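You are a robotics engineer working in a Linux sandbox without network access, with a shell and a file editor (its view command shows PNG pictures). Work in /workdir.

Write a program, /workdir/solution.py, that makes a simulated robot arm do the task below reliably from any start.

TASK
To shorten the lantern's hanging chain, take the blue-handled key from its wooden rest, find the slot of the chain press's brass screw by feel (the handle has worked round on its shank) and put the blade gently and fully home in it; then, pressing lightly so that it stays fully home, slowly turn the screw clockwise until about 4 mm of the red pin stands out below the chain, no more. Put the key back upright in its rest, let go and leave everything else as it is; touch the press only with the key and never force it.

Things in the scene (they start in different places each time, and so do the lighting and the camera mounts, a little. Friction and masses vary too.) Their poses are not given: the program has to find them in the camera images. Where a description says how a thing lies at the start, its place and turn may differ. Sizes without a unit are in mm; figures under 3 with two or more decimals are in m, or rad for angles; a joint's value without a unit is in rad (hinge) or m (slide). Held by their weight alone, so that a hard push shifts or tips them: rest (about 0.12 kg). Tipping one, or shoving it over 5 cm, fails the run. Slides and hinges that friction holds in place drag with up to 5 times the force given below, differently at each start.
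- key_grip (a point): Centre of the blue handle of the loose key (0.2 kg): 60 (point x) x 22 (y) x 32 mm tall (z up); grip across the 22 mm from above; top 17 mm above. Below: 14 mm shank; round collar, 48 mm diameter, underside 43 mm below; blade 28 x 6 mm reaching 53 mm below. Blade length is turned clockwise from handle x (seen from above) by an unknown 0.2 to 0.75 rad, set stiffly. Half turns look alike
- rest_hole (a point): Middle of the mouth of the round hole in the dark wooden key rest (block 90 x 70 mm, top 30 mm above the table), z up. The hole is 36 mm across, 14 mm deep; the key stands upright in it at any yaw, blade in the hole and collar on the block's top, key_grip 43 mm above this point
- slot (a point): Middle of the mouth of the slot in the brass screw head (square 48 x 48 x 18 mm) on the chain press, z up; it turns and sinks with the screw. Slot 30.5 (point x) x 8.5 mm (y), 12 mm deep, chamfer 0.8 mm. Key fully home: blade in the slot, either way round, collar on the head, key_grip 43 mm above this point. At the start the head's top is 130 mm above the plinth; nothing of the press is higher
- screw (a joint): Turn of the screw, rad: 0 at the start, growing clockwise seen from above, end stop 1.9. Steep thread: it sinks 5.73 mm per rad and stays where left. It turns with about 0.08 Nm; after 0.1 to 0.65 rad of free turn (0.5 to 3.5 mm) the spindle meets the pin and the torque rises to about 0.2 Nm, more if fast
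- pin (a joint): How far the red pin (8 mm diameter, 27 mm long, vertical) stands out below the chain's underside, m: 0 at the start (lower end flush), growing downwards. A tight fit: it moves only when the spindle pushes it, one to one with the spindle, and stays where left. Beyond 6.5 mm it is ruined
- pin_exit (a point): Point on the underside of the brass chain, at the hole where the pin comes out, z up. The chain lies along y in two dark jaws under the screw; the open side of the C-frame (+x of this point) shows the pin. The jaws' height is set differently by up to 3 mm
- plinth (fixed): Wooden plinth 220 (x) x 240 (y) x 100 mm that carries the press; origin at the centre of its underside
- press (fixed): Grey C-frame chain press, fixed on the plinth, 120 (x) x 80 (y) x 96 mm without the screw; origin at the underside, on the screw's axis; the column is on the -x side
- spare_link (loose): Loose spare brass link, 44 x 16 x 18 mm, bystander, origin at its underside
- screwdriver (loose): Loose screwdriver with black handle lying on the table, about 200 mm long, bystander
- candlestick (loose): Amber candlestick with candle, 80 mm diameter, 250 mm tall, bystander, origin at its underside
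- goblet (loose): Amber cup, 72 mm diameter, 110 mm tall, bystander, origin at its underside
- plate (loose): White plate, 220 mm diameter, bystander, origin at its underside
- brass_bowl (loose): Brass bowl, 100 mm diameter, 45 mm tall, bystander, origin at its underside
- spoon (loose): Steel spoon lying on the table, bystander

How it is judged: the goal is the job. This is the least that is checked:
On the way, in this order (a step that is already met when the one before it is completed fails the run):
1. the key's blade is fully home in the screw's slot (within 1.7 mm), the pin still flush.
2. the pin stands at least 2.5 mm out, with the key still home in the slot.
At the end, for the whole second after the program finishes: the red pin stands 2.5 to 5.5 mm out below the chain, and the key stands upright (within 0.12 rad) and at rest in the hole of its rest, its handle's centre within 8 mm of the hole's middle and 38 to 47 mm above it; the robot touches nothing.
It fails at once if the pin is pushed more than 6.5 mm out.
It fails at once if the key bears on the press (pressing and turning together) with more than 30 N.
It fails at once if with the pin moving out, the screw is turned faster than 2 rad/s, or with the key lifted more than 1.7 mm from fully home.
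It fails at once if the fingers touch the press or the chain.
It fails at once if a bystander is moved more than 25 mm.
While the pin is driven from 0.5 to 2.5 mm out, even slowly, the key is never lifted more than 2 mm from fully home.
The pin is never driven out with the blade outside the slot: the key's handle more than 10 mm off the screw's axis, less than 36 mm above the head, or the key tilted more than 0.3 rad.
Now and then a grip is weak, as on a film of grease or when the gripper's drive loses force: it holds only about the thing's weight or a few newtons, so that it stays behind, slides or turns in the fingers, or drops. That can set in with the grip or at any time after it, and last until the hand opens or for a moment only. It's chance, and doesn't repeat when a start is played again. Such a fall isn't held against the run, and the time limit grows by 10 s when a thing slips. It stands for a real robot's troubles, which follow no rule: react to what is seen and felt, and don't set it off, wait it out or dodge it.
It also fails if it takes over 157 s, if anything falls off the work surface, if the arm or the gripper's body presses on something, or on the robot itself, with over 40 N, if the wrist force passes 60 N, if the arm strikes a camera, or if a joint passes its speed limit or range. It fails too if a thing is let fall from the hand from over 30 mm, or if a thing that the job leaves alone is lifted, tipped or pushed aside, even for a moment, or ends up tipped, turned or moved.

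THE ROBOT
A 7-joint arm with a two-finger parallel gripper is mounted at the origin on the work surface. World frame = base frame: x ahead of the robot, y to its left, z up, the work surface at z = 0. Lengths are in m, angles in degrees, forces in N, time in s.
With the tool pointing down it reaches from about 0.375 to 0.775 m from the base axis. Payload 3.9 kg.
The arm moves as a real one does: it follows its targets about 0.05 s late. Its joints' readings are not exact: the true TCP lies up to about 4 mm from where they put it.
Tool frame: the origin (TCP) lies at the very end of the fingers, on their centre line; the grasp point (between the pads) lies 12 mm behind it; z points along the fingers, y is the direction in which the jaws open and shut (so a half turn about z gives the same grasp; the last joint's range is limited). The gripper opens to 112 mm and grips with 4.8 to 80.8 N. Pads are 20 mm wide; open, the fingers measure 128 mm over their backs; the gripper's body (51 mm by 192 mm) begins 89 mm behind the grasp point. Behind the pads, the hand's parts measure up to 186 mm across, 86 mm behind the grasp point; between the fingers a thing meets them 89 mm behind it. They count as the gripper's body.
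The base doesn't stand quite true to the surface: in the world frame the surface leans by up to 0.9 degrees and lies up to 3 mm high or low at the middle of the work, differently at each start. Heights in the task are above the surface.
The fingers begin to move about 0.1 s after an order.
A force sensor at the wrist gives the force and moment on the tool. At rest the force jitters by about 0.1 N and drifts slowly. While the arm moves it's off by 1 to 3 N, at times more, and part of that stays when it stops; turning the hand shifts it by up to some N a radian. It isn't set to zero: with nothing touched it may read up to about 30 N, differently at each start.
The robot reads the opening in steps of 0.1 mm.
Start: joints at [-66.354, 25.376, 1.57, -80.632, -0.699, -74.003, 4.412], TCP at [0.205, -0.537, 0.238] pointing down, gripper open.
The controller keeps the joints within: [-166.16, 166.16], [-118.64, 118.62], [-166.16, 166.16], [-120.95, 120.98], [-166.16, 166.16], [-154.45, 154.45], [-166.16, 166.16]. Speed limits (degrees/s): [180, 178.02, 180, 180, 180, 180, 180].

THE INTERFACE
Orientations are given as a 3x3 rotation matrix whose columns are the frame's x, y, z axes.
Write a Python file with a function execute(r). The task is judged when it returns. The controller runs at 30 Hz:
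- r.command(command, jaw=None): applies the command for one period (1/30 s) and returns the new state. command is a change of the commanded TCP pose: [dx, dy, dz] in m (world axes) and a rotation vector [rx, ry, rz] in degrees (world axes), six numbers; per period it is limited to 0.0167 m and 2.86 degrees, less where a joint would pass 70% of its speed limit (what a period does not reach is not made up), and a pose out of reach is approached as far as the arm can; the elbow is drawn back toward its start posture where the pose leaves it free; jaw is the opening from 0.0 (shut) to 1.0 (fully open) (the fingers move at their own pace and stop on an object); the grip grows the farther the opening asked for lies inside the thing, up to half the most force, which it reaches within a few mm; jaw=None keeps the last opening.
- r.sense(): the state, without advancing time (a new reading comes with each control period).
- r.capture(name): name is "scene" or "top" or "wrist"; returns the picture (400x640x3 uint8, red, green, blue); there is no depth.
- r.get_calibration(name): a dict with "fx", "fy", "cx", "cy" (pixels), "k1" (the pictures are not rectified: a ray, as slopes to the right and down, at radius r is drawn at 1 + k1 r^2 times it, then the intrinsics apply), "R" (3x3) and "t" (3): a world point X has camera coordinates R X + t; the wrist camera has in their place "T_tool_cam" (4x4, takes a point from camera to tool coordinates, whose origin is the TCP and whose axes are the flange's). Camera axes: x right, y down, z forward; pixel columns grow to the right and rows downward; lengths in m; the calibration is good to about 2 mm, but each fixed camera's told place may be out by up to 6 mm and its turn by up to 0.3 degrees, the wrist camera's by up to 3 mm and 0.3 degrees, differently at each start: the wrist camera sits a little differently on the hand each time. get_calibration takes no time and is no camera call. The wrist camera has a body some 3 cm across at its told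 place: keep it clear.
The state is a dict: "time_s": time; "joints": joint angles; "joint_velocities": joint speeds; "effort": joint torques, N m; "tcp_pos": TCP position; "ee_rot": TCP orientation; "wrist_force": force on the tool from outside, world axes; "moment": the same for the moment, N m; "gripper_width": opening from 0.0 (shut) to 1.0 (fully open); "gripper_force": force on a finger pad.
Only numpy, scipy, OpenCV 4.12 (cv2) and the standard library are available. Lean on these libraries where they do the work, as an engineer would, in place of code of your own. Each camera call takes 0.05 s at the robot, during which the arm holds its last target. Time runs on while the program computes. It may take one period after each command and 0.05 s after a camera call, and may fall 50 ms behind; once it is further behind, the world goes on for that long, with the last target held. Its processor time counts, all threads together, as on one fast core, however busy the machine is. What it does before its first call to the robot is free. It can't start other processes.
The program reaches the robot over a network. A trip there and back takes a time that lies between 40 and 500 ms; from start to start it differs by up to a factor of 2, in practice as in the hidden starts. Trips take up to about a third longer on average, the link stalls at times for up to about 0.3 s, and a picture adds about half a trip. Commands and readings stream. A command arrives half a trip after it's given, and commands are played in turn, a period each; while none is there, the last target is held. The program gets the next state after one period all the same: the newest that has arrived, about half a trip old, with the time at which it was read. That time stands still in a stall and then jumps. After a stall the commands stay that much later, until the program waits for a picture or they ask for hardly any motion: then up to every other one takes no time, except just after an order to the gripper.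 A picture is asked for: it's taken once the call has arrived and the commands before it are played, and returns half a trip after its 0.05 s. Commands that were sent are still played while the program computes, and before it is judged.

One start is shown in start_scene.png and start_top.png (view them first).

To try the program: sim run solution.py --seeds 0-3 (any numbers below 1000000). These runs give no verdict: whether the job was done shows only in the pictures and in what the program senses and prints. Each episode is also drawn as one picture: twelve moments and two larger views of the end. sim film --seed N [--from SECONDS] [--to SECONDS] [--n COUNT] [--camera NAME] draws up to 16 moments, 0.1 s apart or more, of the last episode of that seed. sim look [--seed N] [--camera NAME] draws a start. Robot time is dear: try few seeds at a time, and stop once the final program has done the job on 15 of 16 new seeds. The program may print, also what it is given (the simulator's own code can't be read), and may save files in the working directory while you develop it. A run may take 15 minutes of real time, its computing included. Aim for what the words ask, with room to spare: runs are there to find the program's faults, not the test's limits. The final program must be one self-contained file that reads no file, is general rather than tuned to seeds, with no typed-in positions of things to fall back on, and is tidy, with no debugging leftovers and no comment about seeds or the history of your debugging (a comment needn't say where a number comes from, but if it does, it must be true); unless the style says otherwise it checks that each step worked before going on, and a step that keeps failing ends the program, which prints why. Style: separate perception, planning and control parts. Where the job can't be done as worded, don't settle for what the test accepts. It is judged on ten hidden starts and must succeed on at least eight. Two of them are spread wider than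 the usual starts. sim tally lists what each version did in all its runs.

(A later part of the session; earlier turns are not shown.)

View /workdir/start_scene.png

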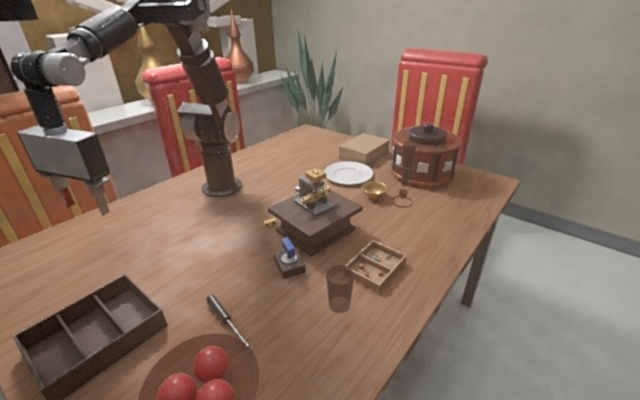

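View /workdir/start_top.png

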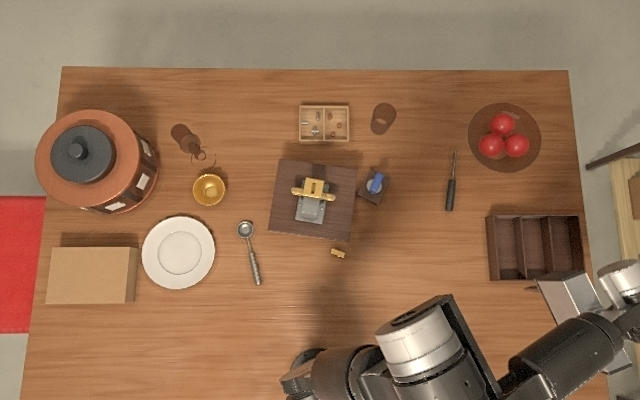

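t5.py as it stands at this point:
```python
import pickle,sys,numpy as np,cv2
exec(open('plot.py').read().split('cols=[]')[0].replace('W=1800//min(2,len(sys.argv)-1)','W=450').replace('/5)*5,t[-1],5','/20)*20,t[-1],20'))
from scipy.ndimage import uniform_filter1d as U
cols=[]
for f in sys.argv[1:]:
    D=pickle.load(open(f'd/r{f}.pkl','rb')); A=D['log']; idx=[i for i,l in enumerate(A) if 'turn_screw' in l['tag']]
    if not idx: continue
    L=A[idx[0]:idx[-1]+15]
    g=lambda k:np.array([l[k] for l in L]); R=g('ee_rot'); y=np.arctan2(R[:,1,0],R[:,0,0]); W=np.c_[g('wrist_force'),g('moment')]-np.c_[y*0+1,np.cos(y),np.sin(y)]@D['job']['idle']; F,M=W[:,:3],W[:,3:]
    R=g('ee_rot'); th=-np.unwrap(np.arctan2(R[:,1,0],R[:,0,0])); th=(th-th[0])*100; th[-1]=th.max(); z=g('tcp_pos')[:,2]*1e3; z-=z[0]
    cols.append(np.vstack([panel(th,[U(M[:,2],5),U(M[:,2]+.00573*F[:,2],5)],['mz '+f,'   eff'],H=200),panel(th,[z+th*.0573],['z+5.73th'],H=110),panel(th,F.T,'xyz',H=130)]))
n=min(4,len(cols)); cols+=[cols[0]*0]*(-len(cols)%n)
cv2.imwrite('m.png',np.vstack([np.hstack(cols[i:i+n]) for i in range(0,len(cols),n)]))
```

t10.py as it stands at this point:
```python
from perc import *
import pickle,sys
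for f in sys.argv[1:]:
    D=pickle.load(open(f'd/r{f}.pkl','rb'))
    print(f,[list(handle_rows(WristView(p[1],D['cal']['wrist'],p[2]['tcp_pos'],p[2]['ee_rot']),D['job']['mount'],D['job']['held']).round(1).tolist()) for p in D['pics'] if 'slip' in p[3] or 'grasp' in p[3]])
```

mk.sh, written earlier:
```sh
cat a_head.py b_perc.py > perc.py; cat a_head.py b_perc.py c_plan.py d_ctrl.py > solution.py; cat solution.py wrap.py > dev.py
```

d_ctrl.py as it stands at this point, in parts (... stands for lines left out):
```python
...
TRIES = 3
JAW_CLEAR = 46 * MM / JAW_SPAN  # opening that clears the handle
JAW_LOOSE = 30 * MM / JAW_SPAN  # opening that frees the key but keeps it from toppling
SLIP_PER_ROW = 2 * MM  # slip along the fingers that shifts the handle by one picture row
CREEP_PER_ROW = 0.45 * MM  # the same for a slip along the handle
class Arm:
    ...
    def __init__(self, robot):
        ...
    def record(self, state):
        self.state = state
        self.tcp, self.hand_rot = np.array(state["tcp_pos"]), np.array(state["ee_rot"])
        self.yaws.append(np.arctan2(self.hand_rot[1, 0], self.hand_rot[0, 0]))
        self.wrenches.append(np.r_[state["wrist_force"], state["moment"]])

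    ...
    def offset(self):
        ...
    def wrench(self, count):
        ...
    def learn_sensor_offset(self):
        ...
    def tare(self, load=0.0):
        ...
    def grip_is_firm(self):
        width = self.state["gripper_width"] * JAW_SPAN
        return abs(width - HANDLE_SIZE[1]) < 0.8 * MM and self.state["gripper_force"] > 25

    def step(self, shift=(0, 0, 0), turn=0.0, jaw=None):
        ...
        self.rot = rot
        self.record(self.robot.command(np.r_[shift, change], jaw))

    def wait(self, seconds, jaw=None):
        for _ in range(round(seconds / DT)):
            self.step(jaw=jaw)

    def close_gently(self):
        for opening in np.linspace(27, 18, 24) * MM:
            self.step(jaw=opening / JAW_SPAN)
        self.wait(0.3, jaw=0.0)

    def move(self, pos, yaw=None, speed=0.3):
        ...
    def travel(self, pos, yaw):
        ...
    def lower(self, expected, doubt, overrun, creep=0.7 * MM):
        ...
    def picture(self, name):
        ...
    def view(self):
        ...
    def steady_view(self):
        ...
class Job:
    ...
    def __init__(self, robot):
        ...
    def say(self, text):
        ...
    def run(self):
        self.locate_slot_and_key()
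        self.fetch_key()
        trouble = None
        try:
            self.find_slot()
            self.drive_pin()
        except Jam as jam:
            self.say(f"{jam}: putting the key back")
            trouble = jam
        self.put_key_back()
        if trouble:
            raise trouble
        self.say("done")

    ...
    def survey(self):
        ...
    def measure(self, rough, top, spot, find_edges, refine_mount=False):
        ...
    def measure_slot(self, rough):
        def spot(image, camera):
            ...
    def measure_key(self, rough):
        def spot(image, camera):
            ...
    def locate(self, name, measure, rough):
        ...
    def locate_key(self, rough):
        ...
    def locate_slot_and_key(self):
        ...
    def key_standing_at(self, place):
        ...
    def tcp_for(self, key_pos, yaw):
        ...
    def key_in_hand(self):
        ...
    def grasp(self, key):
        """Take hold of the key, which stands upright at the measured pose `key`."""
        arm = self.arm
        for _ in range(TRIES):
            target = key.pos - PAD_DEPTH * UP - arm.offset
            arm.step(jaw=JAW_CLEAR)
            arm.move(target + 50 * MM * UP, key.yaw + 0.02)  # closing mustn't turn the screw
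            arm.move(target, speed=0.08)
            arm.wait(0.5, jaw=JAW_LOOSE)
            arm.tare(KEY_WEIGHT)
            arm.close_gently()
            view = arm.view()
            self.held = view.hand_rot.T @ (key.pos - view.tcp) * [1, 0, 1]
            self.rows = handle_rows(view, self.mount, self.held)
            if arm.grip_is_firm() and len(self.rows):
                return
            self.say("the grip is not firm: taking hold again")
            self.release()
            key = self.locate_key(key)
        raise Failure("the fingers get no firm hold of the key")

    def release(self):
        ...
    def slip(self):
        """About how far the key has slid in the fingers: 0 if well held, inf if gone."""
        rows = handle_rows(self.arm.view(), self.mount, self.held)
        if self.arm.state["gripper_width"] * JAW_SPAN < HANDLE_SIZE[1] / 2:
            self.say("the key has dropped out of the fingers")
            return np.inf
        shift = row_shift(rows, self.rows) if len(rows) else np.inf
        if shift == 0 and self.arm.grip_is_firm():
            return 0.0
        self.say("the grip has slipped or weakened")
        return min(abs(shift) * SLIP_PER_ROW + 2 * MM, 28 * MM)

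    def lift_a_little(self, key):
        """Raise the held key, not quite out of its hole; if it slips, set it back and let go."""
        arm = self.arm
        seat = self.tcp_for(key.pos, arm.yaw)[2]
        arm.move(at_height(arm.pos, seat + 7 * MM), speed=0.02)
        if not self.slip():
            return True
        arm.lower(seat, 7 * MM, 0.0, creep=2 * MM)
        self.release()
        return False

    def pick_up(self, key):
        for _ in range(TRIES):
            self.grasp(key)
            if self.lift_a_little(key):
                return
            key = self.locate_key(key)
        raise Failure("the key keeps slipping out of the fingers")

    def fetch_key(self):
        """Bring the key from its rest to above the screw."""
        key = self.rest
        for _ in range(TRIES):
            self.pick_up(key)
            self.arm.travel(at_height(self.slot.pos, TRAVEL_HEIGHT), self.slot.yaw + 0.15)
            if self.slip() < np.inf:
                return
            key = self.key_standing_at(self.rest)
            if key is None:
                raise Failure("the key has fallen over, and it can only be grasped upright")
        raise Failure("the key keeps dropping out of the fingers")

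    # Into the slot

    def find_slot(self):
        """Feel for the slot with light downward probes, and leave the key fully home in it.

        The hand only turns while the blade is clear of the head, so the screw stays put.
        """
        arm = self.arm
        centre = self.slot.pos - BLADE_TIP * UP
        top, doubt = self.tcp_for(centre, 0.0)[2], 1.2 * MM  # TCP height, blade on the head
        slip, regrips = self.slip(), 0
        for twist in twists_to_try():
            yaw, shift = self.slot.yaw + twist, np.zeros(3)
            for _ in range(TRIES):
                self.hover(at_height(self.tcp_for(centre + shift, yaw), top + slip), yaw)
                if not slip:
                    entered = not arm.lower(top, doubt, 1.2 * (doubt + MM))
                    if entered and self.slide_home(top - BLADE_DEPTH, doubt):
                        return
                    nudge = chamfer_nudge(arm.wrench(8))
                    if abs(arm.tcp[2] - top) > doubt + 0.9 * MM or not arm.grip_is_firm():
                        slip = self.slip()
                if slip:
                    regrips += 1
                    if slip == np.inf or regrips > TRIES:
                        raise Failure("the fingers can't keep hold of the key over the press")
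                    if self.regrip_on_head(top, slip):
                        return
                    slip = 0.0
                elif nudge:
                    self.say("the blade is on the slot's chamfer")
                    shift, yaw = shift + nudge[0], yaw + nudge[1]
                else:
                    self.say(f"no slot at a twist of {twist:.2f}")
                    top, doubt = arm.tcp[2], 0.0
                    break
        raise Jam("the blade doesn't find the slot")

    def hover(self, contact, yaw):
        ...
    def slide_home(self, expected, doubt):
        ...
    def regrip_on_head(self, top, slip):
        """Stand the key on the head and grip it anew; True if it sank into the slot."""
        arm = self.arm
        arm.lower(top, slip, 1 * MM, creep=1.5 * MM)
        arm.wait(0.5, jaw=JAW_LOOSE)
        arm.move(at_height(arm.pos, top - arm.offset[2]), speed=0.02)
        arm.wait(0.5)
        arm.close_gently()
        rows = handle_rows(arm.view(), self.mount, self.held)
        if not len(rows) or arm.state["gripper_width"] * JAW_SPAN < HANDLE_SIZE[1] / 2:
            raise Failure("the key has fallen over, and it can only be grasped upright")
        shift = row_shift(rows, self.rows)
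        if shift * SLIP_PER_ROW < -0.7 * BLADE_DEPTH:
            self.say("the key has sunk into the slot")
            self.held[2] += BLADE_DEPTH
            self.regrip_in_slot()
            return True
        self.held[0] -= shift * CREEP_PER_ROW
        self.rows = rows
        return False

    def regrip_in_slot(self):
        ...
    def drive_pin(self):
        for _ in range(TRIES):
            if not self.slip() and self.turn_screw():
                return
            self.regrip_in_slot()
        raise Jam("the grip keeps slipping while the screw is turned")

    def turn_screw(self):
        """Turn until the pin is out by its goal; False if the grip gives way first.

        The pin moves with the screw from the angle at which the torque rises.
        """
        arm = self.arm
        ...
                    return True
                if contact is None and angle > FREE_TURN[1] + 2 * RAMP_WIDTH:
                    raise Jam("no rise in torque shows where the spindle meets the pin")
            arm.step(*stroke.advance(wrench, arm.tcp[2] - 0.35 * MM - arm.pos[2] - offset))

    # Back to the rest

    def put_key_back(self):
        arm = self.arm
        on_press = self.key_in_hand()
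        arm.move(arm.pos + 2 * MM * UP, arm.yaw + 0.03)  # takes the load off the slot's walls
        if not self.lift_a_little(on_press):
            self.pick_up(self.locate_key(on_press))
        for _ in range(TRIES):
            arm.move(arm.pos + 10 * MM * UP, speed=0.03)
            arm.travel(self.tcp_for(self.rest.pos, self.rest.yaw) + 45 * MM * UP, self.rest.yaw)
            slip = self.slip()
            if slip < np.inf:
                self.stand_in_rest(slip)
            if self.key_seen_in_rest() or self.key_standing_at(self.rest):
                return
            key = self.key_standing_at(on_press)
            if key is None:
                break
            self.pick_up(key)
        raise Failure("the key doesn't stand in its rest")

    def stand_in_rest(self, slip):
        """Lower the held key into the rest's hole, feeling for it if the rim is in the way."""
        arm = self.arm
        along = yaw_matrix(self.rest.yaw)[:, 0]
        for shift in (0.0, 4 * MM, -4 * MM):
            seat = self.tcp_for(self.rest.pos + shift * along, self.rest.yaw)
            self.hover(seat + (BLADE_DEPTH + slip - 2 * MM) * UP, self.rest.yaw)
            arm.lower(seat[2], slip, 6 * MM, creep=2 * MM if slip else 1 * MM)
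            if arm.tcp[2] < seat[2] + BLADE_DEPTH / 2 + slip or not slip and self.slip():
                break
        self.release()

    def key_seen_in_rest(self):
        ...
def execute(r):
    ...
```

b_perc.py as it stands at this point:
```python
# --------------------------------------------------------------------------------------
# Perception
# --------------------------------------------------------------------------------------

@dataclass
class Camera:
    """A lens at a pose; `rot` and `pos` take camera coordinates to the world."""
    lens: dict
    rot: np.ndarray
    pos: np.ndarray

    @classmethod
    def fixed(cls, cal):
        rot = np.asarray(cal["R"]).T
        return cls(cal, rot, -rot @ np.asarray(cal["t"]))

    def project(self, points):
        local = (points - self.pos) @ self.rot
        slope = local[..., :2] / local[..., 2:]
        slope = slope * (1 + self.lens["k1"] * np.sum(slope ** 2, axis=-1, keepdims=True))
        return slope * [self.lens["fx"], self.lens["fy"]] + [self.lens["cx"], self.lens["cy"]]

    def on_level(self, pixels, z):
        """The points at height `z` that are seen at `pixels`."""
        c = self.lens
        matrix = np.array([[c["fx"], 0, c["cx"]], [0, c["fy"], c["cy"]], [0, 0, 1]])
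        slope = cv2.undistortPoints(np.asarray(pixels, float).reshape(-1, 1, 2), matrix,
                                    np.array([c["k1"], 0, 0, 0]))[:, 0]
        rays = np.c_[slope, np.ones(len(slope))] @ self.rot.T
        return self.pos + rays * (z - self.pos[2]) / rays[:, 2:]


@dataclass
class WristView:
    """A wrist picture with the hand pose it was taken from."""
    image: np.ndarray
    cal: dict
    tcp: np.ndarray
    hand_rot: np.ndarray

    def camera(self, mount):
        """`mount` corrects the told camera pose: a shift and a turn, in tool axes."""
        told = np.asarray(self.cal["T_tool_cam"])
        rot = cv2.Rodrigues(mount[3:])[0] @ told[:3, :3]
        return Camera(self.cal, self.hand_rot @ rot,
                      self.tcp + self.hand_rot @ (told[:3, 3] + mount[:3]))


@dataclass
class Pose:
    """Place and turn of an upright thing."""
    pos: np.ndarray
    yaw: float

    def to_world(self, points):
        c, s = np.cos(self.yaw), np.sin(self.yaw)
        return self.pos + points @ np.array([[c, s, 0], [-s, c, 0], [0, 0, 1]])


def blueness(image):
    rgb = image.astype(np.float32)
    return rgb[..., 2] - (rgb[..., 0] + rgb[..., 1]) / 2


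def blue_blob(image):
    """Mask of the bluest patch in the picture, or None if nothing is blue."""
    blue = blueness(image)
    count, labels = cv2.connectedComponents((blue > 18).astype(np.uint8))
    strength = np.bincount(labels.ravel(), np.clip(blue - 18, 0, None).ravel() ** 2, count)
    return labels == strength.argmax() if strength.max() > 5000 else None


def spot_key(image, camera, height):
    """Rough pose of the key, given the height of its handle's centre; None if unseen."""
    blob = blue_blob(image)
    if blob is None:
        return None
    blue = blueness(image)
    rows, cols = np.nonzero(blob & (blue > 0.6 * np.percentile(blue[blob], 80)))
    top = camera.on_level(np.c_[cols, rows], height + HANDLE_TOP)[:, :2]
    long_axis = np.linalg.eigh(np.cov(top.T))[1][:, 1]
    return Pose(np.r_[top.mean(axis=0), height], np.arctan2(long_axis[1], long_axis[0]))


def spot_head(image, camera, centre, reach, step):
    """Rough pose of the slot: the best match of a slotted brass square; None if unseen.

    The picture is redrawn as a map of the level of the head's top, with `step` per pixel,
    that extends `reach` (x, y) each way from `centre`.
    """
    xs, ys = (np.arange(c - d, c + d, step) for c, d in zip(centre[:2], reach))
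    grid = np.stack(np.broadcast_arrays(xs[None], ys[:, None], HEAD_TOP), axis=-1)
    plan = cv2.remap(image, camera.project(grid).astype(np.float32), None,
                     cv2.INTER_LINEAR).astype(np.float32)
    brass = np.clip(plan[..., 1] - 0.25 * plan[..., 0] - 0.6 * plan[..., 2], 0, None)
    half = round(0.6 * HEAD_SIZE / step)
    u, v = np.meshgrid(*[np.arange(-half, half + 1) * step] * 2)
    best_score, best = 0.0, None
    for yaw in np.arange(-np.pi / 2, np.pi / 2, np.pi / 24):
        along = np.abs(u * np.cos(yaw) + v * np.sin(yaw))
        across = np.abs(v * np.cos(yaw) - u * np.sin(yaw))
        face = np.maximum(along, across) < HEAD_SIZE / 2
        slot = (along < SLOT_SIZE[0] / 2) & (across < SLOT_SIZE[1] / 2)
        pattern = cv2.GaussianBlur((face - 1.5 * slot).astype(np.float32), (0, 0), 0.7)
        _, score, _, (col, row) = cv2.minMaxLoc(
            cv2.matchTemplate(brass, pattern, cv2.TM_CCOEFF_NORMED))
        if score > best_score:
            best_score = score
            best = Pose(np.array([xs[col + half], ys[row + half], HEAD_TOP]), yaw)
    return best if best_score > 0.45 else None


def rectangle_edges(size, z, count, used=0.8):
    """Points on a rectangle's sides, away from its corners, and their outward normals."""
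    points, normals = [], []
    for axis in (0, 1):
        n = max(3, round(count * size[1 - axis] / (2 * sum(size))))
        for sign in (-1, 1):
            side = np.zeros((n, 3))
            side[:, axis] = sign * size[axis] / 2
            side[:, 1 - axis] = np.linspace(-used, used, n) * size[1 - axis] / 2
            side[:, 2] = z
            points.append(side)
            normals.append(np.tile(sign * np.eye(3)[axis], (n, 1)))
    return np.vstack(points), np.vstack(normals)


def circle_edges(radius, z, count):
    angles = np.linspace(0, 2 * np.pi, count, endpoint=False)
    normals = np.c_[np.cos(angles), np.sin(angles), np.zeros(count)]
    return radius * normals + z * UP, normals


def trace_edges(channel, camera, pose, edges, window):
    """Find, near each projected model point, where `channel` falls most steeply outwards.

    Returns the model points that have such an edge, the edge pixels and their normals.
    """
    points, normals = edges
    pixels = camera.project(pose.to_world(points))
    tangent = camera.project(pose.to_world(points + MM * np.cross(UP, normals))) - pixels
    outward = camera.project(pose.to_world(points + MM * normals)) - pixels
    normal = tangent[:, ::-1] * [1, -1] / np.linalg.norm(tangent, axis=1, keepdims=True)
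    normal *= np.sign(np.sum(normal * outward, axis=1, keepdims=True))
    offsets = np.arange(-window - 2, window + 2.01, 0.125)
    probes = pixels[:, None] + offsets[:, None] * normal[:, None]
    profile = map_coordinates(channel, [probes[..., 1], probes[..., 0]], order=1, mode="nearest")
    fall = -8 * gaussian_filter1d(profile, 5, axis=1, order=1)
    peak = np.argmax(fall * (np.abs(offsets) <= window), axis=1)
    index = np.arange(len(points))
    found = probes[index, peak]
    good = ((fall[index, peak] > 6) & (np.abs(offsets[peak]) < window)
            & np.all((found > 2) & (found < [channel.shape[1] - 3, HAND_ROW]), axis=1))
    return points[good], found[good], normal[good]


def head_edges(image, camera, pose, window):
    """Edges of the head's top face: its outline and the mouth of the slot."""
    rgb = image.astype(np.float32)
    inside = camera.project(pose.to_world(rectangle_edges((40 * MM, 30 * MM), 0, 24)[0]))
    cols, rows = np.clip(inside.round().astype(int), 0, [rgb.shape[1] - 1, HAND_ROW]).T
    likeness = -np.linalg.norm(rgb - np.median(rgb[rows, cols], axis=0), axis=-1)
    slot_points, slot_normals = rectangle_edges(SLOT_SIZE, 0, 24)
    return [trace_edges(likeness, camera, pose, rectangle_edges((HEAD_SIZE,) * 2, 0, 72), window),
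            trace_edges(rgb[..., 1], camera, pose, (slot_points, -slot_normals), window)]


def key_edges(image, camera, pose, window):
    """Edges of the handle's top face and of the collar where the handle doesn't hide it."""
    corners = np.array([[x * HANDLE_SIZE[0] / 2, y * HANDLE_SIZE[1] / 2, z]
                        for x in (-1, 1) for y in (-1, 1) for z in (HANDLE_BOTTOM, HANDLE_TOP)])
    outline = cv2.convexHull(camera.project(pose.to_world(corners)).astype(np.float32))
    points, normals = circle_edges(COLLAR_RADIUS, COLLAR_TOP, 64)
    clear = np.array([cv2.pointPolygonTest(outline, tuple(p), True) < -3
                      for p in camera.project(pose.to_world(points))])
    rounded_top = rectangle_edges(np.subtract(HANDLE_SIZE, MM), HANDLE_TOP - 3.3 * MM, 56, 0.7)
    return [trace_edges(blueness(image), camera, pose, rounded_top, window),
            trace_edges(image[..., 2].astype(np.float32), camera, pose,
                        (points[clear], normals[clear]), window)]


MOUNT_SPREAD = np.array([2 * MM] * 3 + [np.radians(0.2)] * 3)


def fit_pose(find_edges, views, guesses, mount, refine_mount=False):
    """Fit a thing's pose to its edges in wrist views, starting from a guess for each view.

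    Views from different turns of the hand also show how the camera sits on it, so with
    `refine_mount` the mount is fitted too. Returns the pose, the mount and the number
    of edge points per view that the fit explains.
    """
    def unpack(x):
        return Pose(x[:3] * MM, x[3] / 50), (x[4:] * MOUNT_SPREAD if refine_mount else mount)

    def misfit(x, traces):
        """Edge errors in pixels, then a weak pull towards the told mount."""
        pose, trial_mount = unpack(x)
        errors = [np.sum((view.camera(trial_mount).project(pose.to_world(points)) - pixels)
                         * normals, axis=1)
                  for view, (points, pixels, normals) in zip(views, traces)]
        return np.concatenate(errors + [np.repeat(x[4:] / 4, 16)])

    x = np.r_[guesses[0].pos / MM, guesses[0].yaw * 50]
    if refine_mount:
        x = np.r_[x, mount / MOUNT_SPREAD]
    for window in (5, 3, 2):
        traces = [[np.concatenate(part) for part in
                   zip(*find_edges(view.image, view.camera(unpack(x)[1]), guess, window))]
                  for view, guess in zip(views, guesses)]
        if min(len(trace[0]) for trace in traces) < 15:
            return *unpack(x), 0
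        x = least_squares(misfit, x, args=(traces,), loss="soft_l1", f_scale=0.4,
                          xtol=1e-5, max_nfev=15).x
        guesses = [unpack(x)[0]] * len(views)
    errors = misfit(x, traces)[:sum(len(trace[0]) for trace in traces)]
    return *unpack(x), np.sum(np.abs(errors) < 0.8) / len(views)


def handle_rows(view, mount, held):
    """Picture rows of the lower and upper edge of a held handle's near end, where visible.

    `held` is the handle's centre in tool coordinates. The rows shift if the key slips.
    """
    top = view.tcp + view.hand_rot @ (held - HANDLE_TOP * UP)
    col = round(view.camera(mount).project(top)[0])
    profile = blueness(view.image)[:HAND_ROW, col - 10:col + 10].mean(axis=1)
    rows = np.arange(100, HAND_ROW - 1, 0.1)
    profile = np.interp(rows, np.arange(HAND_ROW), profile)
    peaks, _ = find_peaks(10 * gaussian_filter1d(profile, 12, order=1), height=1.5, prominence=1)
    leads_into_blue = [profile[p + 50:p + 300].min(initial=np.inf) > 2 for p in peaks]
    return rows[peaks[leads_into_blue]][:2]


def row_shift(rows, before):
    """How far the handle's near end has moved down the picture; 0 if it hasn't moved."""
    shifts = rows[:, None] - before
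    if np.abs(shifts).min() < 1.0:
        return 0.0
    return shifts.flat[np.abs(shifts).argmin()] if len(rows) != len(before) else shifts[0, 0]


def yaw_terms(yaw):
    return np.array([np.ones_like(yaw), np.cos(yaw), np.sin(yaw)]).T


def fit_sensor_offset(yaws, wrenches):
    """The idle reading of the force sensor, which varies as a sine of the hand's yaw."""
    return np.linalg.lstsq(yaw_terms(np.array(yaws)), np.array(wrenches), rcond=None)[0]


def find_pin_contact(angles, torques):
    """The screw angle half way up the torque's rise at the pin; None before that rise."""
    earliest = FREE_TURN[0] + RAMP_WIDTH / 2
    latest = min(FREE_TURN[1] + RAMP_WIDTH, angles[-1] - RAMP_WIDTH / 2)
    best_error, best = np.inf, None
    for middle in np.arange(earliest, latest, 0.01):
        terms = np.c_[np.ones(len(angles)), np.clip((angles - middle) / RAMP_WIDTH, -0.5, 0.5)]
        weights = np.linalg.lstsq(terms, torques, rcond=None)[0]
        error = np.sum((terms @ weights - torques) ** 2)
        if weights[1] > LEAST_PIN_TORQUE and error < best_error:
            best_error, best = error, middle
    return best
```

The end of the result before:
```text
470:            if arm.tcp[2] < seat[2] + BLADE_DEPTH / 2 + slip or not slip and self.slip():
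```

```bash
cd /workdir; python3 - <<'E'
s=open('d_ctrl.py').read()
s=s.replace('''            if arm.tcp[2] < seat[2] + BLADE_DEPTH / 2 + slip or not slip and self.slip():
                break
        self.release()
''','''            if arm.tcp[2] < seat[2] + BLADE_DEPTH / 2 or self.slip():
                self.release()
                return
        raise Failure("the blade doesn't go into the rest's hole")
''')
s=s.replace('''        self.fetch_key()
''','''        slip = self.fetch_key()
''').replace("self.find_slot()","self.find_slot(slip)").replace("def find_slot(self)","def find_slot(self, slip)").replace("        slip, regrips = self.slip(), 0\n","        regrips = 0\n")
s=s.replace('''            if self.slip() < np.inf:
                return
''','''            slip = self.slip()
            if slip < np.inf:
                return slip
''').replace('to above the screw."""','to above the screw; returns its slip on the way."""')
s=s.replace('''                    top, doubt = arm.tcp[2], 0.0
                    break''','''                    if arm.tcp[2] > top - BLADE_DEPTH / 2:
                        top, doubt = arm.tcp[2], 0.0
                    break''')
open('d_ctrl.py','w').write(s)
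E
cat > fault.py <<'E'

# (tag, steps into it, opening mm, hide from the gripper readings)
PLANS={19501:[('grasp',-1,22.4,True),('turn_screw',330,23.,False)],
       11915:[('find_slot',260,22.3,True),('lift_a_little',0,22.4,True,'put_key_back')],
       15720:[('fetch_key',14,26.,False,'fetch_key'),('turn_screw',150,21.95,True)]}
_cmd=Rec.command; _sense=Rec.sense
def hide(s,st): return dict(st,gripper_force=40.,gripper_width=21.8/112) if s.on and s.on[3] else st
def cmd(s,c,jaw=None):
    if not hasattr(s,'plan'): s.plan=list(PLANS.get(int(abs(s.r.get_calibration('top')['t'][0])*1e6),[])); s.n=0
    f=sys._getframe(1); names=[]
    while f: names.append(f.f_code.co_name); f=f.f_back
    if s.on and jaw is not None and jaw>.25: s.on=None; print('   [fault ends]')
    if s.plan and not s.on:
        p=s.plan[0]
        if p[0] in names and (len(p)<5 or p[4] in names) and not (p[0]=='fetch_key' and 'pick_up' in names):
            s.n+=1
            if (p[1]<0 and 'close_gently' in names and jaw<22.5/112) or 0<=p[1]<s.n: s.on=s.plan.pop(0); s.n=0; print('   [fault]',p,s.r.sense()['time_s'])
    st=s.r.command(c,s.on[2]/112 if s.on else jaw); s.c=s.c+c
    s.idle=s.jobs[0].arm.idle.copy() if 'turn_screw' in names else s.idle
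    s.log.append(dict(st,cp=s.s0['tcp_pos']+s.c[:3],cy=s.c[5],tag=s.tag())); return hide(s,st)
Rec.on=None; Rec.command=cmd; Rec.sense=lambda s:hide(s,_sense(s))
E
sh mk.sh; cat dev.py fault.py > dev3.py; sim run dev3.py --seeds 101,103,105 > out.txt; grep -v "printed" out.txt | cut -c1-150
```

```text
seed 101: ran (143.15 s, 0.17 s of it while the program computed)
  peaks (forces smoothed over 0.04 s; joint_speed as a share of its limit): {'wrist_N': 15.44, 'joint_speed': 0.45}
      13.0 s  slot at [470.8  81.1 223.1] mm, yaw -0.05
      24.0 s  key at [ 615.5 -297.1   70.7] mm, yaw -0.05
       [fault] ('grasp', -1, 22.4, True) 28.0167
      31.2 s  the grip has slipped or weakened
       [fault ends]
      45.5 s  key at [ 615.  -297.1   70.7] mm, yaw -0.03
      72.0 s  key home at a twist of 0.26
       [fault] ('turn_screw', 330, 23.0, False) 83.8167
      84.6 s  the grip has slipped or weakened
       [fault ends]
      94.8 s  key at [470.   81.  264.3] mm, yaw -0.24
     122.2 s  pin met after 0.39 rad, now out by 4.0 mm
     141.4 s  done
    log 19501
seed 103: ran (62.23 s, 0.12 s of it while the program computed)
  peaks (forces smoothed over 0.04 s; joint_speed as a share of its limit): {'wrist_N': 3.69, 'joint_speed': 0.44}
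      12.5 s  slot at [570.7 117.8 221.9] mm, yaw 0.23
      24.3 s  key at [ 469.5 -188.4   65.1] mm, yaw -0.21
       [fault] ('fetch_key', 14, 26.0, False, 'fetch_key') 31.1167
      34.2 s  the grip has slipped or weakened
       [fault ends]
    Stopped: the key has fallen over, and it can only be grasped upright
    log 15720
seed 105: stopped at 157.01 s: out of time (157.01 s, 0.07 s of it while the program computed)
  peaks (forces smoothed over 0.04 s; joint_speed as a share of its limit): {'wrist_N': 11.0, 'joint_speed': 0.44}
      12.7 s  slot at [568.1  68.3 226.9] mm, yaw 0.04
      24.8 s  key at [ 550.5 -378.2   71.6] mm, yaw 0.70
      42.4 s  no slot at a twist of 0.26
       [fault] ('find_slot', 260, 22.3, True) 45.625
      62.4 s  the grip has slipped or weakened
       [fault ends]
      71.5 s  no slot at a twist of 0.37
      77.3 s  no slot at a twist of 0.48
      88.4 s  key home at a twist of 0.58
     108.4 s  pin met after 0.47 rad, now out by 4.0 mm
       [fault] ('lift_a_little', 0, 22.4, True, 'put_key_back') 108.7833
     115.4 s  the grip has slipped or weakened
       [fault ends]
    log 11915
seed 101 drawn, picture: /workdir/pics/film_26_101.png
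seed 103 drawn, picture: /workdir/pics/film_26_103.png
seed 105 drawn, picture: /workdir/pics/film_26_105.png
3 run
```

```bash
cd /workdir; python3 - <<'E'
import pickle,numpy as np,cv2
np.set_printoptions(precision=1,suppress=True,linewidth=160)
D=pickle.load(open('d/r11915.pkl','rb'))
for l in D['log'][::25]:
    if 107<l['time_s']<135 : print('%.1f'%l['time_s'],l['tag'],l['tcp_pos']*1e3,l['cp']*1e3,l['joints'],round(l['gripper_width']*112))
print([(round(p[2]['time_s']),p[3]) for p in D['pics'][-12:]])
E
sim film --seed 103 --from 30 --to 38 --n 8 --camera wrist
```

View /workdir/pics/film_26_105.png

```text
107.3 drive_pin/turn_screw [567.1  68.5 253.9] [566.7  69.  253. ] [ 11.4  24.8  -0.8 -79.3   0.3 -75.8  30.6] 22
108.2 drive_pin/turn_screw [567.2  68.5 253.4] [566.8  69.  252.5] [ 11.5  24.9  -1.  -79.3   0.3 -75.7  35.3] 22
109.1 put_key_back/lift_a_little [567.2  68.5 252.9] [566.8  69.  258. ] [ 11.6  24.9  -1.1 -79.4   0.4 -75.7  40.7] 22
110.8 run/put_key_back [566.6  68.4 261.1] [566.8  69.  274.4] [ 10.9  24.4  -0.1 -78.7  -0.  -76.8  40.1] 22
111.6 run/put_key_back [566.7  68.7 287.8] [565.   19.9 305. ] [ 10.4  23.7   0.7 -75.8  -0.3 -80.5  40.4] 22
112.5 run/put_key_back [563.5 -25.4 307.9] [ 556.8 -203.6  305. ] [  0.2  22.2   1.7 -74.9  -0.7 -82.9  16.4] 22
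113.3 run/put_key_back [ 553.8 -261.   311.3] [ 550.6 -373.8  305. ] [-25.   27.4   5.7 -66.4  -2.7 -85.8 -41.8] 22
114.2 run/put_key_back [ 549.9 -379.2  307.9] [ 550.5 -378.2  165. ] [-36.1  35.   10.  -54.2  -5.7 -90.9 -68.3] 22
115.8 stand_in_rest/hover [ 550.5 -378.5  105.3] [ 550.4 -377.9  100.4] [-34.6  41.6   6.  -73.6  -4.3 -65.  -68.7] 22
116.7 put_key_back/stand_in_rest [ 550.1 -378.   100.8] [ 550.4 -377.9  100.3] [-34.4  41.8   5.6 -73.9  -4.1 -64.5 -68.9] 22
117.5 put_key_back/stand_in_rest [ 549.7 -377.7  100. ] [ 550.4 -377.9   97.8] [-34.2  41.9   5.3 -73.9  -3.8 -64.5 -69. ] 22
118.4 put_key_back/stand_in_rest [ 550.9 -378.5   97.9] [ 550.4 -377.9   95.3] [-34.   42.2   4.9 -73.8  -3.6 -64.1 -69.2] 22
119.2 put_key_back/stand_in_rest [ 550.8 -378.5   95.4] [ 550.4 -377.9   92.8] [-33.9  42.3   4.7 -73.9  -3.5 -63.8 -69.2] 22
120.0 put_key_back/stand_in_rest [ 550.4 -378.3   92.6] [ 550.4 -377.9   90.3] [-33.8  42.5   4.6 -74.1  -3.4 -63.5 -69.3] 22
120.9 put_key_back/stand_in_rest [ 550.5 -378.3   90. ] [ 550.4 -377.9   88. ] [-33.7  42.7   4.5 -74.2  -3.3 -63.3 -69.4] 22
121.7 put_key_back/stand_in_rest [ 550.4 -378.3   88. ] [ 550.4 -377.9   86.4] [-33.7  42.8   4.4 -74.3  -3.2 -63.  -69.4] 22
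122.5 put_key_back/stand_in_rest [ 550.5 -378.3   86.4] [ 550.4 -377.9   84.7] [-33.7  42.9   4.3 -74.3  -3.2 -62.9 -69.4] 22
123.4 put_key_back/stand_in_rest [ 550.5 -378.3   84.8] [ 550.4 -377.9   83. ] [-33.6  43.    4.3 -74.4  -3.2 -62.7 -69.4] 22
124.2 put_key_back/stand_in_rest [ 550.5 -378.3   83.2] [ 550.4 -377.9   81.4] [-33.6  43.1   4.2 -74.5  -3.2 -62.5 -69.5] 22
125.0 put_key_back/stand_in_rest [ 550.4 -378.2   81.4] [ 550.4 -377.9   79.7] [-33.6  43.2   4.2 -74.6  -3.1 -62.3 -69.5] 22
125.9 put_key_back/stand_in_rest [ 550.4 -378.3   79.7] [ 550.4 -377.9   78. ] [-33.6  43.3   4.1 -74.7  -3.1 -62.1 -69.5] 22
126.7 put_key_back/stand_in_rest [ 550.4 -378.3   78.1] [ 550.4 -377.9   76.4] [-33.6  43.4   4.1 -74.7  -3.1 -61.9 -69.5] 22
127.5 put_key_back/stand_in_rest [ 550.5 -378.3   76.4] [ 550.4 -377.9   74.7] [-33.5  43.5   4.1 -74.8  -3.1 -61.7 -69.5] 22
128.4 put_key_back/stand_in_rest [ 550.4 -378.3   74.8] [ 550.4 -377.9   73. ] [-33.5  43.6   4.1 -74.9  -3.1 -61.6 -69.5] 22
129.2 put_key_back/stand_in_rest [ 550.4 -378.3   73.1] [ 550.4 -377.9   71.4] [-33.5  43.7   4.1 -75.   -3.1 -61.4 -69.5] 22
130.0 put_key_back/stand_in_rest [ 550.4 -378.3   71.6] [ 550.4 -377.9   69.7] [-33.5  43.8   4.1 -75.   -3.1 -61.2 -69.5] 22
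130.8 put_key_back/stand_in_rest [ 550.6 -378.1   69.8] [ 550.4 -377.9   68. ] [-33.5  43.9   4.  -75.1  -3.1 -61.  -69.5] 22
131.7 put_key_back/stand_in_rest [ 550.3 -378.4   68. ] [ 550.4 -377.9   66.4] [-33.5  44.    4.  -75.2  -3.1 -60.8 -69.5] 22
132.5 put_key_back/stand_in_rest [ 550.6 -377.9   66.5] [ 550.4 -377.9   64.7] [-33.5  44.1   4.  -75.3  -3.1 -60.7 -69.5] 22
133.4 put_key_back/stand_in_rest [ 550.6 -378.1   64.7] [ 550.4 -377.9   63. ] [-33.5  44.3   4.  -75.4  -3.1 -60.5 -69.5] 22
134.2 put_key_back/stand_in_rest [ 550.7 -378.    63.1] [ 550.4 -377.9   61.4] [-33.5  44.4   4.  -75.4  -3.1 -60.3 -69.5] 22
135.0 put_key_back/stand_in_rest [ 550.3 -378.4   61.6] [ 550.4 -377.9   59.7] [-33.5  44.5   3.9 -75.5  -3.1 -60.1 -69.5] 22
[(115, 'put_key_back/slip'), (141, 'put_key_back/key_seen_in_rest'), (142, 'put_key_back/key_seen_in_rest'), (143, 'put_key_back/key_seen_in_rest'), (144, 'measure_key/measure'), (145, 'measure_key/measure'), (146, 'measure_key/measure'), (146, 'measure_key/measure'), (151, 'measure_key/measure'), (152, 'measure_key/measure'), (153, 'measure_key/measure'), (153, 'measure_key/measure')]
picture: /workdir/pics/part_0_103.png
```

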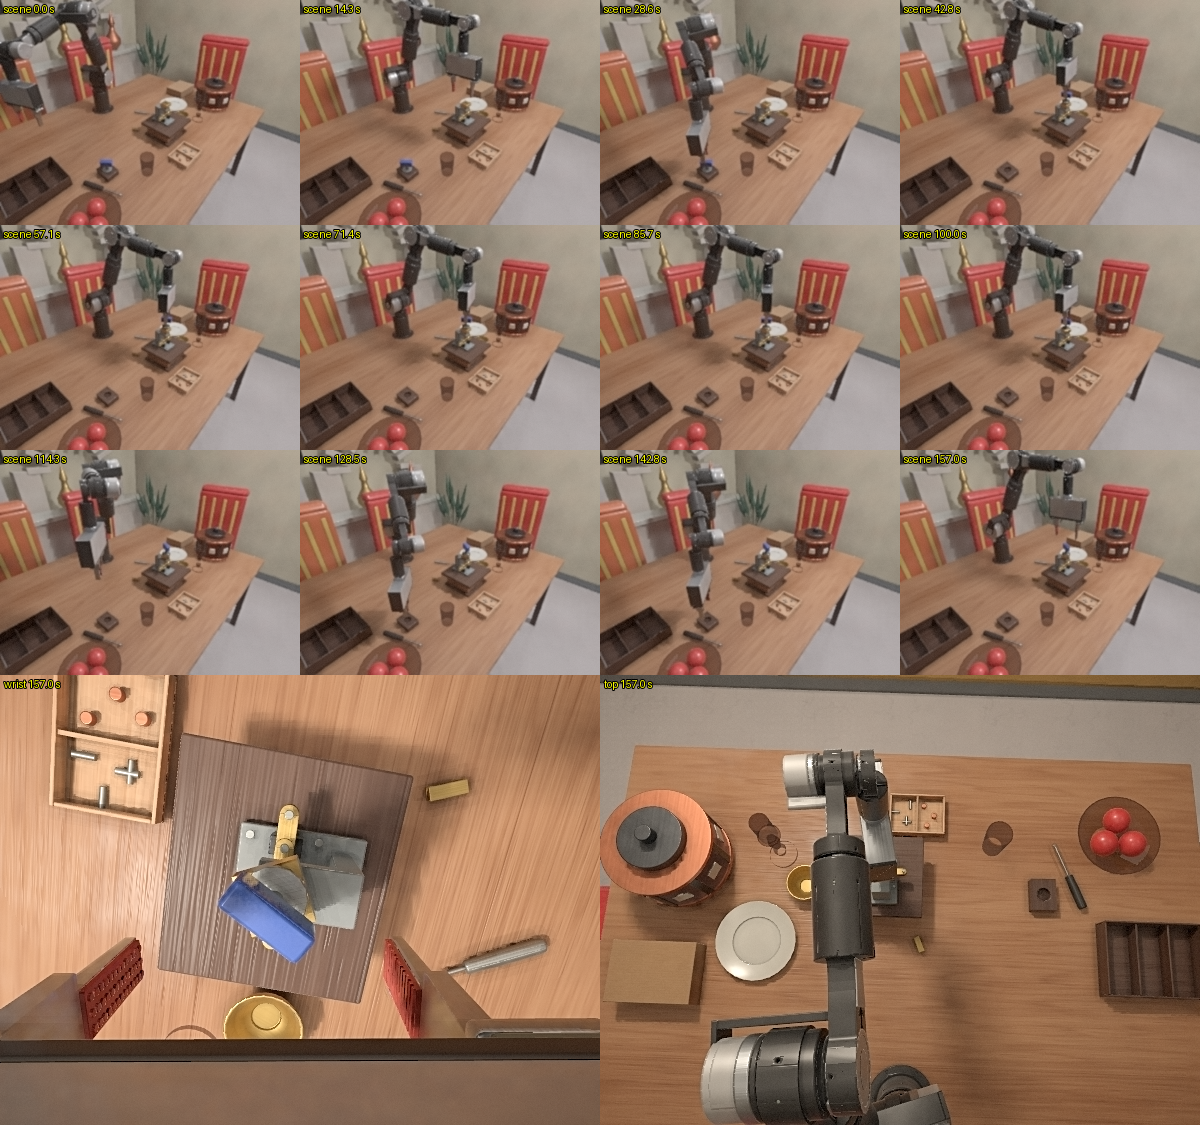

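View /workdir/pics/part_0_103.png

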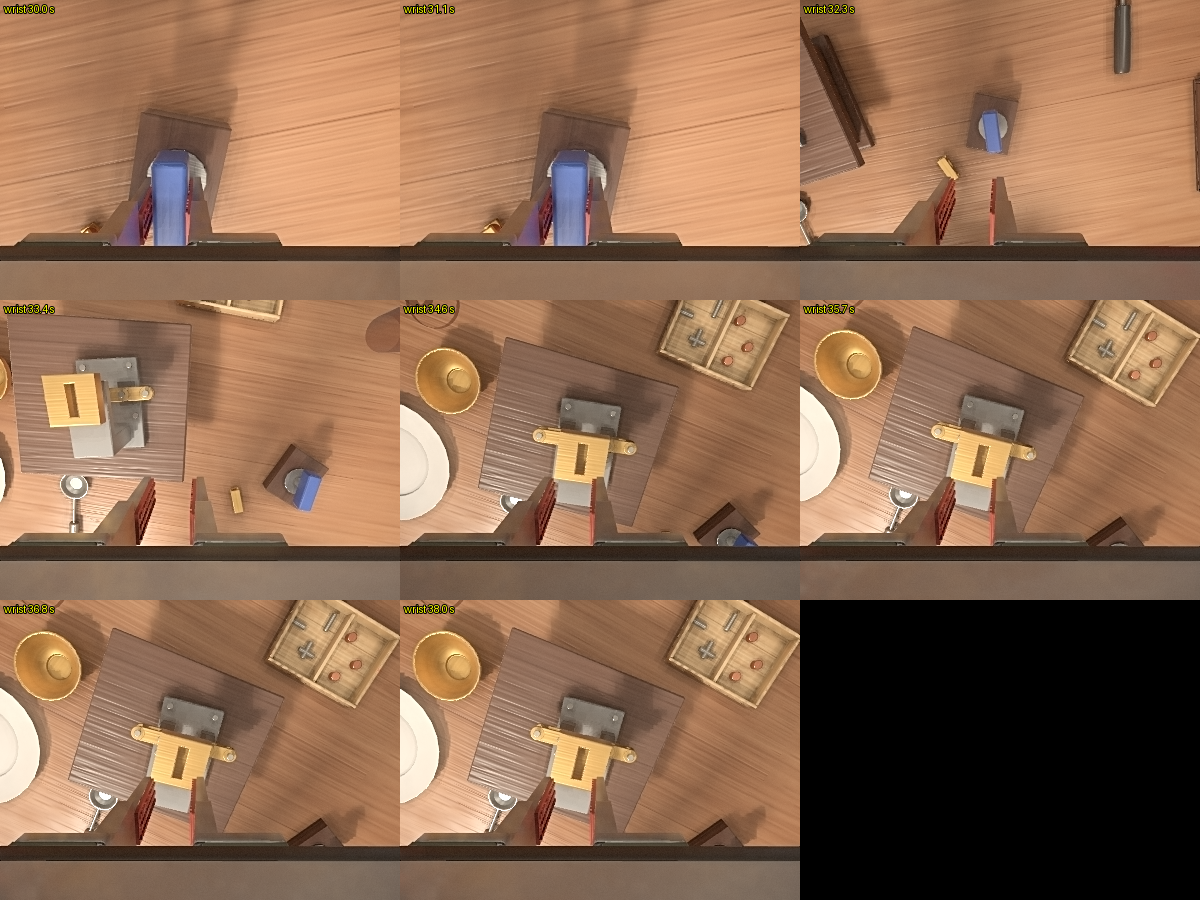

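```bash
cd /workdir; python3 - <<'E'
s=open('d_ctrl.py').read()
s=s.replace('''        if self.arm.state["gripper_width"] * JAW_SPAN < HANDLE_SIZE[1] / 2:
            self.say''','''        if not len(rows) and not self.arm.grip_is_firm() or self.arm.opening < HANDLE_SIZE[1] / 2:
            self.say''')
s=s.replace('''arm.state["gripper_width"] * JAW_SPAN < HANDLE_SIZE[1] / 2''','''arm.opening < HANDLE_SIZE[1] / 2''')
s=s.replace('''        width = self.state["gripper_width"] * JAW_SPAN
        return abs(width - ''','''        return abs(self.opening - ''')
s=s.replace('''        self.yaws.append(''','''        self.opening = state["gripper_width"] * JAW_SPAN
        self.yaws.append(''')
s=s.replace('''speed=0.02)
        if not self.slip():
''','''speed=0.02)
        for _ in range(round(2 / DT)):
            if arm.tcp[2] > seat + 3 * MM:
                break
            arm.step()
        if not self.slip():
''')
s=s.replace("seat + 7 * MM), speed","seat + 8 * MM), speed").replace("arm.lower(seat, 7 * MM, 0.0, creep=2 * MM)","arm.lower(seat, 8 * MM, 0.0, creep=2 * MM)")
open('d_ctrl.py','w').write(s)
s=open('fault.py').read().replace("('find_slot',260,22.3,True),","")
open('fault.py','w').write(s)
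E
sh mk.sh; cat dev.py fault.py > dev3.py; sim run dev3.py --seeds 103,105 > out.txt; grep -v "printed" out.txt | cut -c1-150; python3 t5.py 15720 11915 19501
```

View /workdir/m.png

```text
seed 103: ran (62.58 s, 0.07 s of it while the program computed)
  peaks (forces smoothed over 0.04 s; joint_speed as a share of its limit): {'wrist_N': 3.51, 'joint_speed': 0.44}
      12.5 s  slot at [570.7 117.8 221.9] mm, yaw 0.23
      24.3 s  key at [ 469.5 -188.4   65.1] mm, yaw -0.21
       [fault] ('fetch_key', 14, 26.0, False, 'fetch_key') 31.55
      34.7 s  the grip has slipped or weakened
       [fault ends]
    Stopped: the key has fallen over, and it can only be grasped upright
    log 15720
seed 105: ran (129.82 s, 0.15 s of it while the program computed)
  peaks (forces smoothed over 0.04 s; joint_speed as a share of its limit): {'wrist_N': 10.97, 'joint_speed': 0.44}
      12.7 s  slot at [568.1  68.3 226.9] mm, yaw 0.04
      24.8 s  key at [ 550.5 -378.2   71.6] mm, yaw 0.71
      42.8 s  no slot at a twist of 0.26
      48.4 s  no slot at a twist of 0.37
      53.9 s  no slot at a twist of 0.48
      65.3 s  key home at a twist of 0.58
      85.4 s  pin met after 0.47 rad, now out by 4.0 mm
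       [fault] ('lift_a_little', 0, 22.4, True, 'put_key_back') 85.7
      87.8 s  the grip has slipped or weakened
       [fault ends]
     103.3 s  key at [568.4  67.5 264.2] mm, yaw -0.51
     128.2 s  done
    log 11915
seed 103 drawn, picture: /workdir/pics/film_28_103.png
seed 105 drawn, picture: /workdir/pics/film_28_105.png
2 run
```

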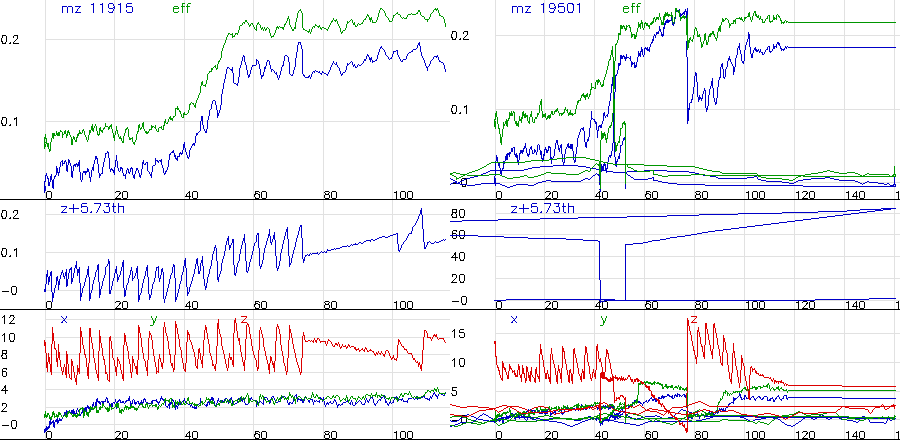

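```bash
cd /workdir; python3 - <<'E'
s=open('b_perc.py').read()
s=s.replace("leads_into_blue = [profile[p + 50:p + 300].min(initial=np.inf) > 2 for p in peaks]\n    return rows[peaks[leads_into_blue]][:2]",
"""into_blue = [p for p in peaks if p + 300 < len(rows)
                 and profile[p + 50:p + 300].min() > 2 and profile[p:].max() > 20]
    return rows[into_blue[:2]]""")
open('b_perc.py','w').write(s)
E
sh mk.sh; python3 t10.py 15720 19501 11915 89169 20243; python3 - <<'E'
import pickle,numpy as np
np.set_printoptions(precision=2,suppress=True,linewidth=160)
D=pickle.load(open(f'd/r19501.pkl','rb'))
L=[l for l in D['log'] if 98<l['time_s']<124]; y=lambda l:np.arctan2(l['ee_rot'][1,0],l['ee_rot'][0,0]); L0=[l for l in L if 'turn_screw' in l['tag']][0]
for l in L[::20]: print('%.1f'%l['time_s'],l['tag'][-12:],l['effort'][[1,3,5]].round(1),(l['tcp_pos']-L0['tcp_pos'])*1e3,(l['cp']-L0['tcp_pos'])*1e3,'th %.3f gap %.2f'%(y(L0)-y(l),(l['tcp_pos'][2]-L0['tcp_pos'][2])*1e3+5.73*(y(L0)-y(l))),l['wrist_force']-(np.array([1,np.cos(y(l)),np.sin(y(l))])@D['job']['idle'])[:3])
E
```

```text
15720 [[199.2, 214.3], [199.3, 214.3], []]
19501 [[199.1, 214.6], [195.8, 210.4], [198.7, 214.2], [198.7, 214.2], [198.4, 214.1], [198.6, 214.1], [199.3, 215.2], [199.4, 215.2], [199.4, 215.3], [199.7, 215.2]]
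11915 [[196.0, 209.2], [196.0, 209.2], [195.7, 209.5], [196.0, 208.6], [189.0, 201.0], [196.1, 210.3], [196.0, 210.5], [195.9, 208.8]]
89169 [[194.7, 207.6], [194.7, 207.6], [194.9, 207.7], [194.9, 207.6], [194.9, 207.8], [194.9, 207.8], [195.2, 208.0], [195.0, 207.8], [194.8, 207.8], [194.8, 207.7], [195.1, 207.9], [195.0, 207.7]]
20243 [[191.7, 205.7], [191.8, 205.7], [191.9, 205.4], [192.3, 205.5], [191.8, 206.0], [205.4]]
98.0 n_slot/grasp [-7.7  6.5  1.5] [-0.28  0.54 33.17] [-0.16  0.39  0.17] th -0.002 gap 33.16 [0.21 0.63 2.01]
98.7 n_slot/grasp [-13.9   7.1   1.3] [-0.2   0.27  0.33] [-0.16  0.39  0.17] th 0.000 gap 0.33 [-0.08  0.34  1.78]
99.3 n_slot/grasp [-37.2   6.9   1.2] [-0.28  0.4  -0.67] [-0.16  0.39  0.17] th 0.000 gap -0.67 [0.28 0.13 1.96]
101.0 grip_in_slot [-40.8   7.8   1.5] [-0.16  0.05  0.8 ] [-0.16  0.39 -0.11] th 0.000 gap 0.80 [0.02 0.29 0.03]
101.6 grip_in_slot [-40.5   7.5   1.3] [-0.12  0.12  0.7 ] [-0.16  0.39 -0.51] th 0.000 gap 0.70 [0.08 0.29 0.13]
102.3 grip_in_slot [-42.6   6.9   1.4] [-0.01 -0.05  0.08] [-0.16  0.39 -0.91] th -0.000 gap 0.08 [0.09 0.69 2.29]
103.0 grip_in_slot [-38.7   6.1   1.7] [-0.03  0.    0.04] [-0.16  0.39 -1.09] th -0.000 gap 0.04 [-0.44  0.4   4.8 ]
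104.4 n/turn_screw [-37.2   5.3   1.9] [ 0. -0. -0.] [-0.21  0.38 -1.09] th 0.000 gap -0.00 [-0.79  0.47  7.63]
105.1 n/turn_screw [-38.6   4.6   1.9] [0.05 0.12 0.  ] [-0.51  0.33 -1.09] th 0.003 gap 0.02 [-0.5  -0.18  7.69]
105.8 n/turn_screw [-37.4   5.2   1.4] [0.05 0.17 0.  ] [-0.81  0.28 -1.09] th 0.020 gap 0.12 [-0.05  0.27  7.31]
106.5 n/turn_screw [-37.4   4.7   1.2] [-0.01  0.18 -0.  ] [-1.03  0.24 -1.11] th 0.042 gap 0.24 [0.44 1.09 7.42]
107.1 n/turn_screw [-37.2   4.6   1. ] [ 0.08  0.22 -0.  ] [-1.2   0.21 -1.17] th 0.062 gap 0.35 [0.84 1.77 7.59]
107.7 n/turn_screw [-37.3   4.2   0.7] [-0.    0.21 -0.12] [-1.32  0.19 -1.26] th 0.084 gap 0.36 [1.83 2.03 7.55]
108.3 n/turn_screw [-37.1   3.8   0.6] [-0.12  0.18 -0.24] [-1.39  0.18 -1.39] th 0.106 gap 0.37 [2.44 2.32 7.  ]
109.1 n/turn_screw [-36.4   3.5   0.3] [-0.18  0.17 -0.38] [-1.43  0.17 -1.54] th 0.130 gap 0.36 [2.63 2.6  6.89]
109.8 n/turn_screw [-34.9   3.1  -0.2] [-0.2  -0.23 -0.54] [-1.46  0.18 -1.71] th 0.160 gap 0.38 [3.01 6.23 6.82]
110.5 n/turn_screw [-34.2   3.4  -0.3] [-0.2  -0.23 -0.69] [-1.47  0.26 -1.9 ] th 0.188 gap 0.39 [3.31 6.67 6.04]
111.1 n/turn_screw [-33.2   3.8  -0.4] [-0.23 -0.23 -0.82] [-1.43  0.34 -2.15] th 0.216 gap 0.42 [3.76 6.17 4.25]
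111.8 n/turn_screw [-31.8   4.3  -0.5] [-0.25 -0.2  -0.97] [-1.35  0.43 -2.48] th 0.248 gap 0.45 [4.03 6.05 2.55]
112.4 n/turn_screw [-29.9   4.6  -0.5] [-0.27 -0.13 -1.13] [-1.22  0.51 -2.87] th 0.279 gap 0.47 [4.08 5.85 1.51]
113.1 n/turn_screw [-27.6   5.1  -0.5] [-0.27 -0.1  -1.28] [-0.92  0.62 -3.28] th 0.311 gap 0.50 [4.53 5.44 0.23]
113.8 n/turn_screw [-24.4   5.6  -0.4] [-0.24 -0.08 -1.41] [-0.21  0.79 -3.59] th 0.346 gap 0.57 [ 3.78  5.41 -1.77]
114.4 n/turn_screw [-20.7   6.9  -0.2] [-0.24 -0.08 -1.41] [-0.09  0.86 -3.94] th 0.348 gap 0.58 [ 3.9   5.71 -1.95]
115.1 n/turn_screw [-21.5   5.    0. ] [-0.15 -0.07 -1.41] [-0.09  0.91 -4.29] th 0.349 gap 0.58 [ 3.34  5.46 -1.99]
115.8 n/turn_screw [-3.3  5.4 -0.4] [ 0.16  0.47 -1.78] [-0.09  0.92 -4.45] th 0.349 gap 0.22 [ 0.24  0.96 17.28]
116.5 n/turn_screw [-3.3  5.  -0.3] [ 0.19  0.48 -1.81] [-0.09  0.92 -4.45] th 0.355 gap 0.23 [ 0.21  0.56 16.7 ]
117.1 n/turn_screw [-2.2  5.5 -0.3] [ 0.15  0.49 -1.86] [-0.09  0.92 -4.45] th 0.378 gap 0.30 [ 0.87  1.03 11.8 ]
117.7 n/turn_screw [-1.8  6.4 -0.3] [ 0.16  0.49 -2.05] [-0.09  0.92 -4.47] th 0.411 gap 0.30 [ 0.74  0.73 12.24]
118.4 n/turn_screw [-2.   7.3 -0.3] [ 0.15  0.5  -2.27] [-0.22  0.9  -4.49] th 0.452 gap 0.32 [ 1.54  1.21 10.75]
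119.1 n/turn_screw [-3.4  7.4 -0.3] [ 0.21  0.1  -2.57] [-0.45  0.86 -4.55] th 0.496 gap 0.27 [ 1.82  4.68 14.68]
119.8 n/turn_screw [-3.6  7.2 -0.3] [ 0.04  0.1  -2.77] [-0.62  0.86 -4.68] th 0.538 gap 0.31 [ 3.71  4.71 11.86]
120.5 n/turn_screw [-4.3  6.8 -0.2] [-0.03  0.1  -2.96] [-0.72  0.88 -4.87] th 0.584 gap 0.38 [4.3  5.67 7.02]
121.1 n/turn_screw [-5.8  6.5 -0.3] [ 0.05  0.09 -3.24] [-0.75  0.92 -5.15] th 0.631 gap 0.37 [3.85 5.46 8.03]
121.8 n/turn_screw [-6.1  6.2 -0.3] [ 0.08  0.14 -3.53] [-0.78  0.97 -5.42] th 0.683 gap 0.38 [3.63 5.16 7.26]
122.5 put_key_back [-6.6  5.9 -0.3] [ 0.12  0.14 -3.81] [-0.79  1.   -4.06] th 0.736 gap 0.40 [3.86 5.27 6.52]
```

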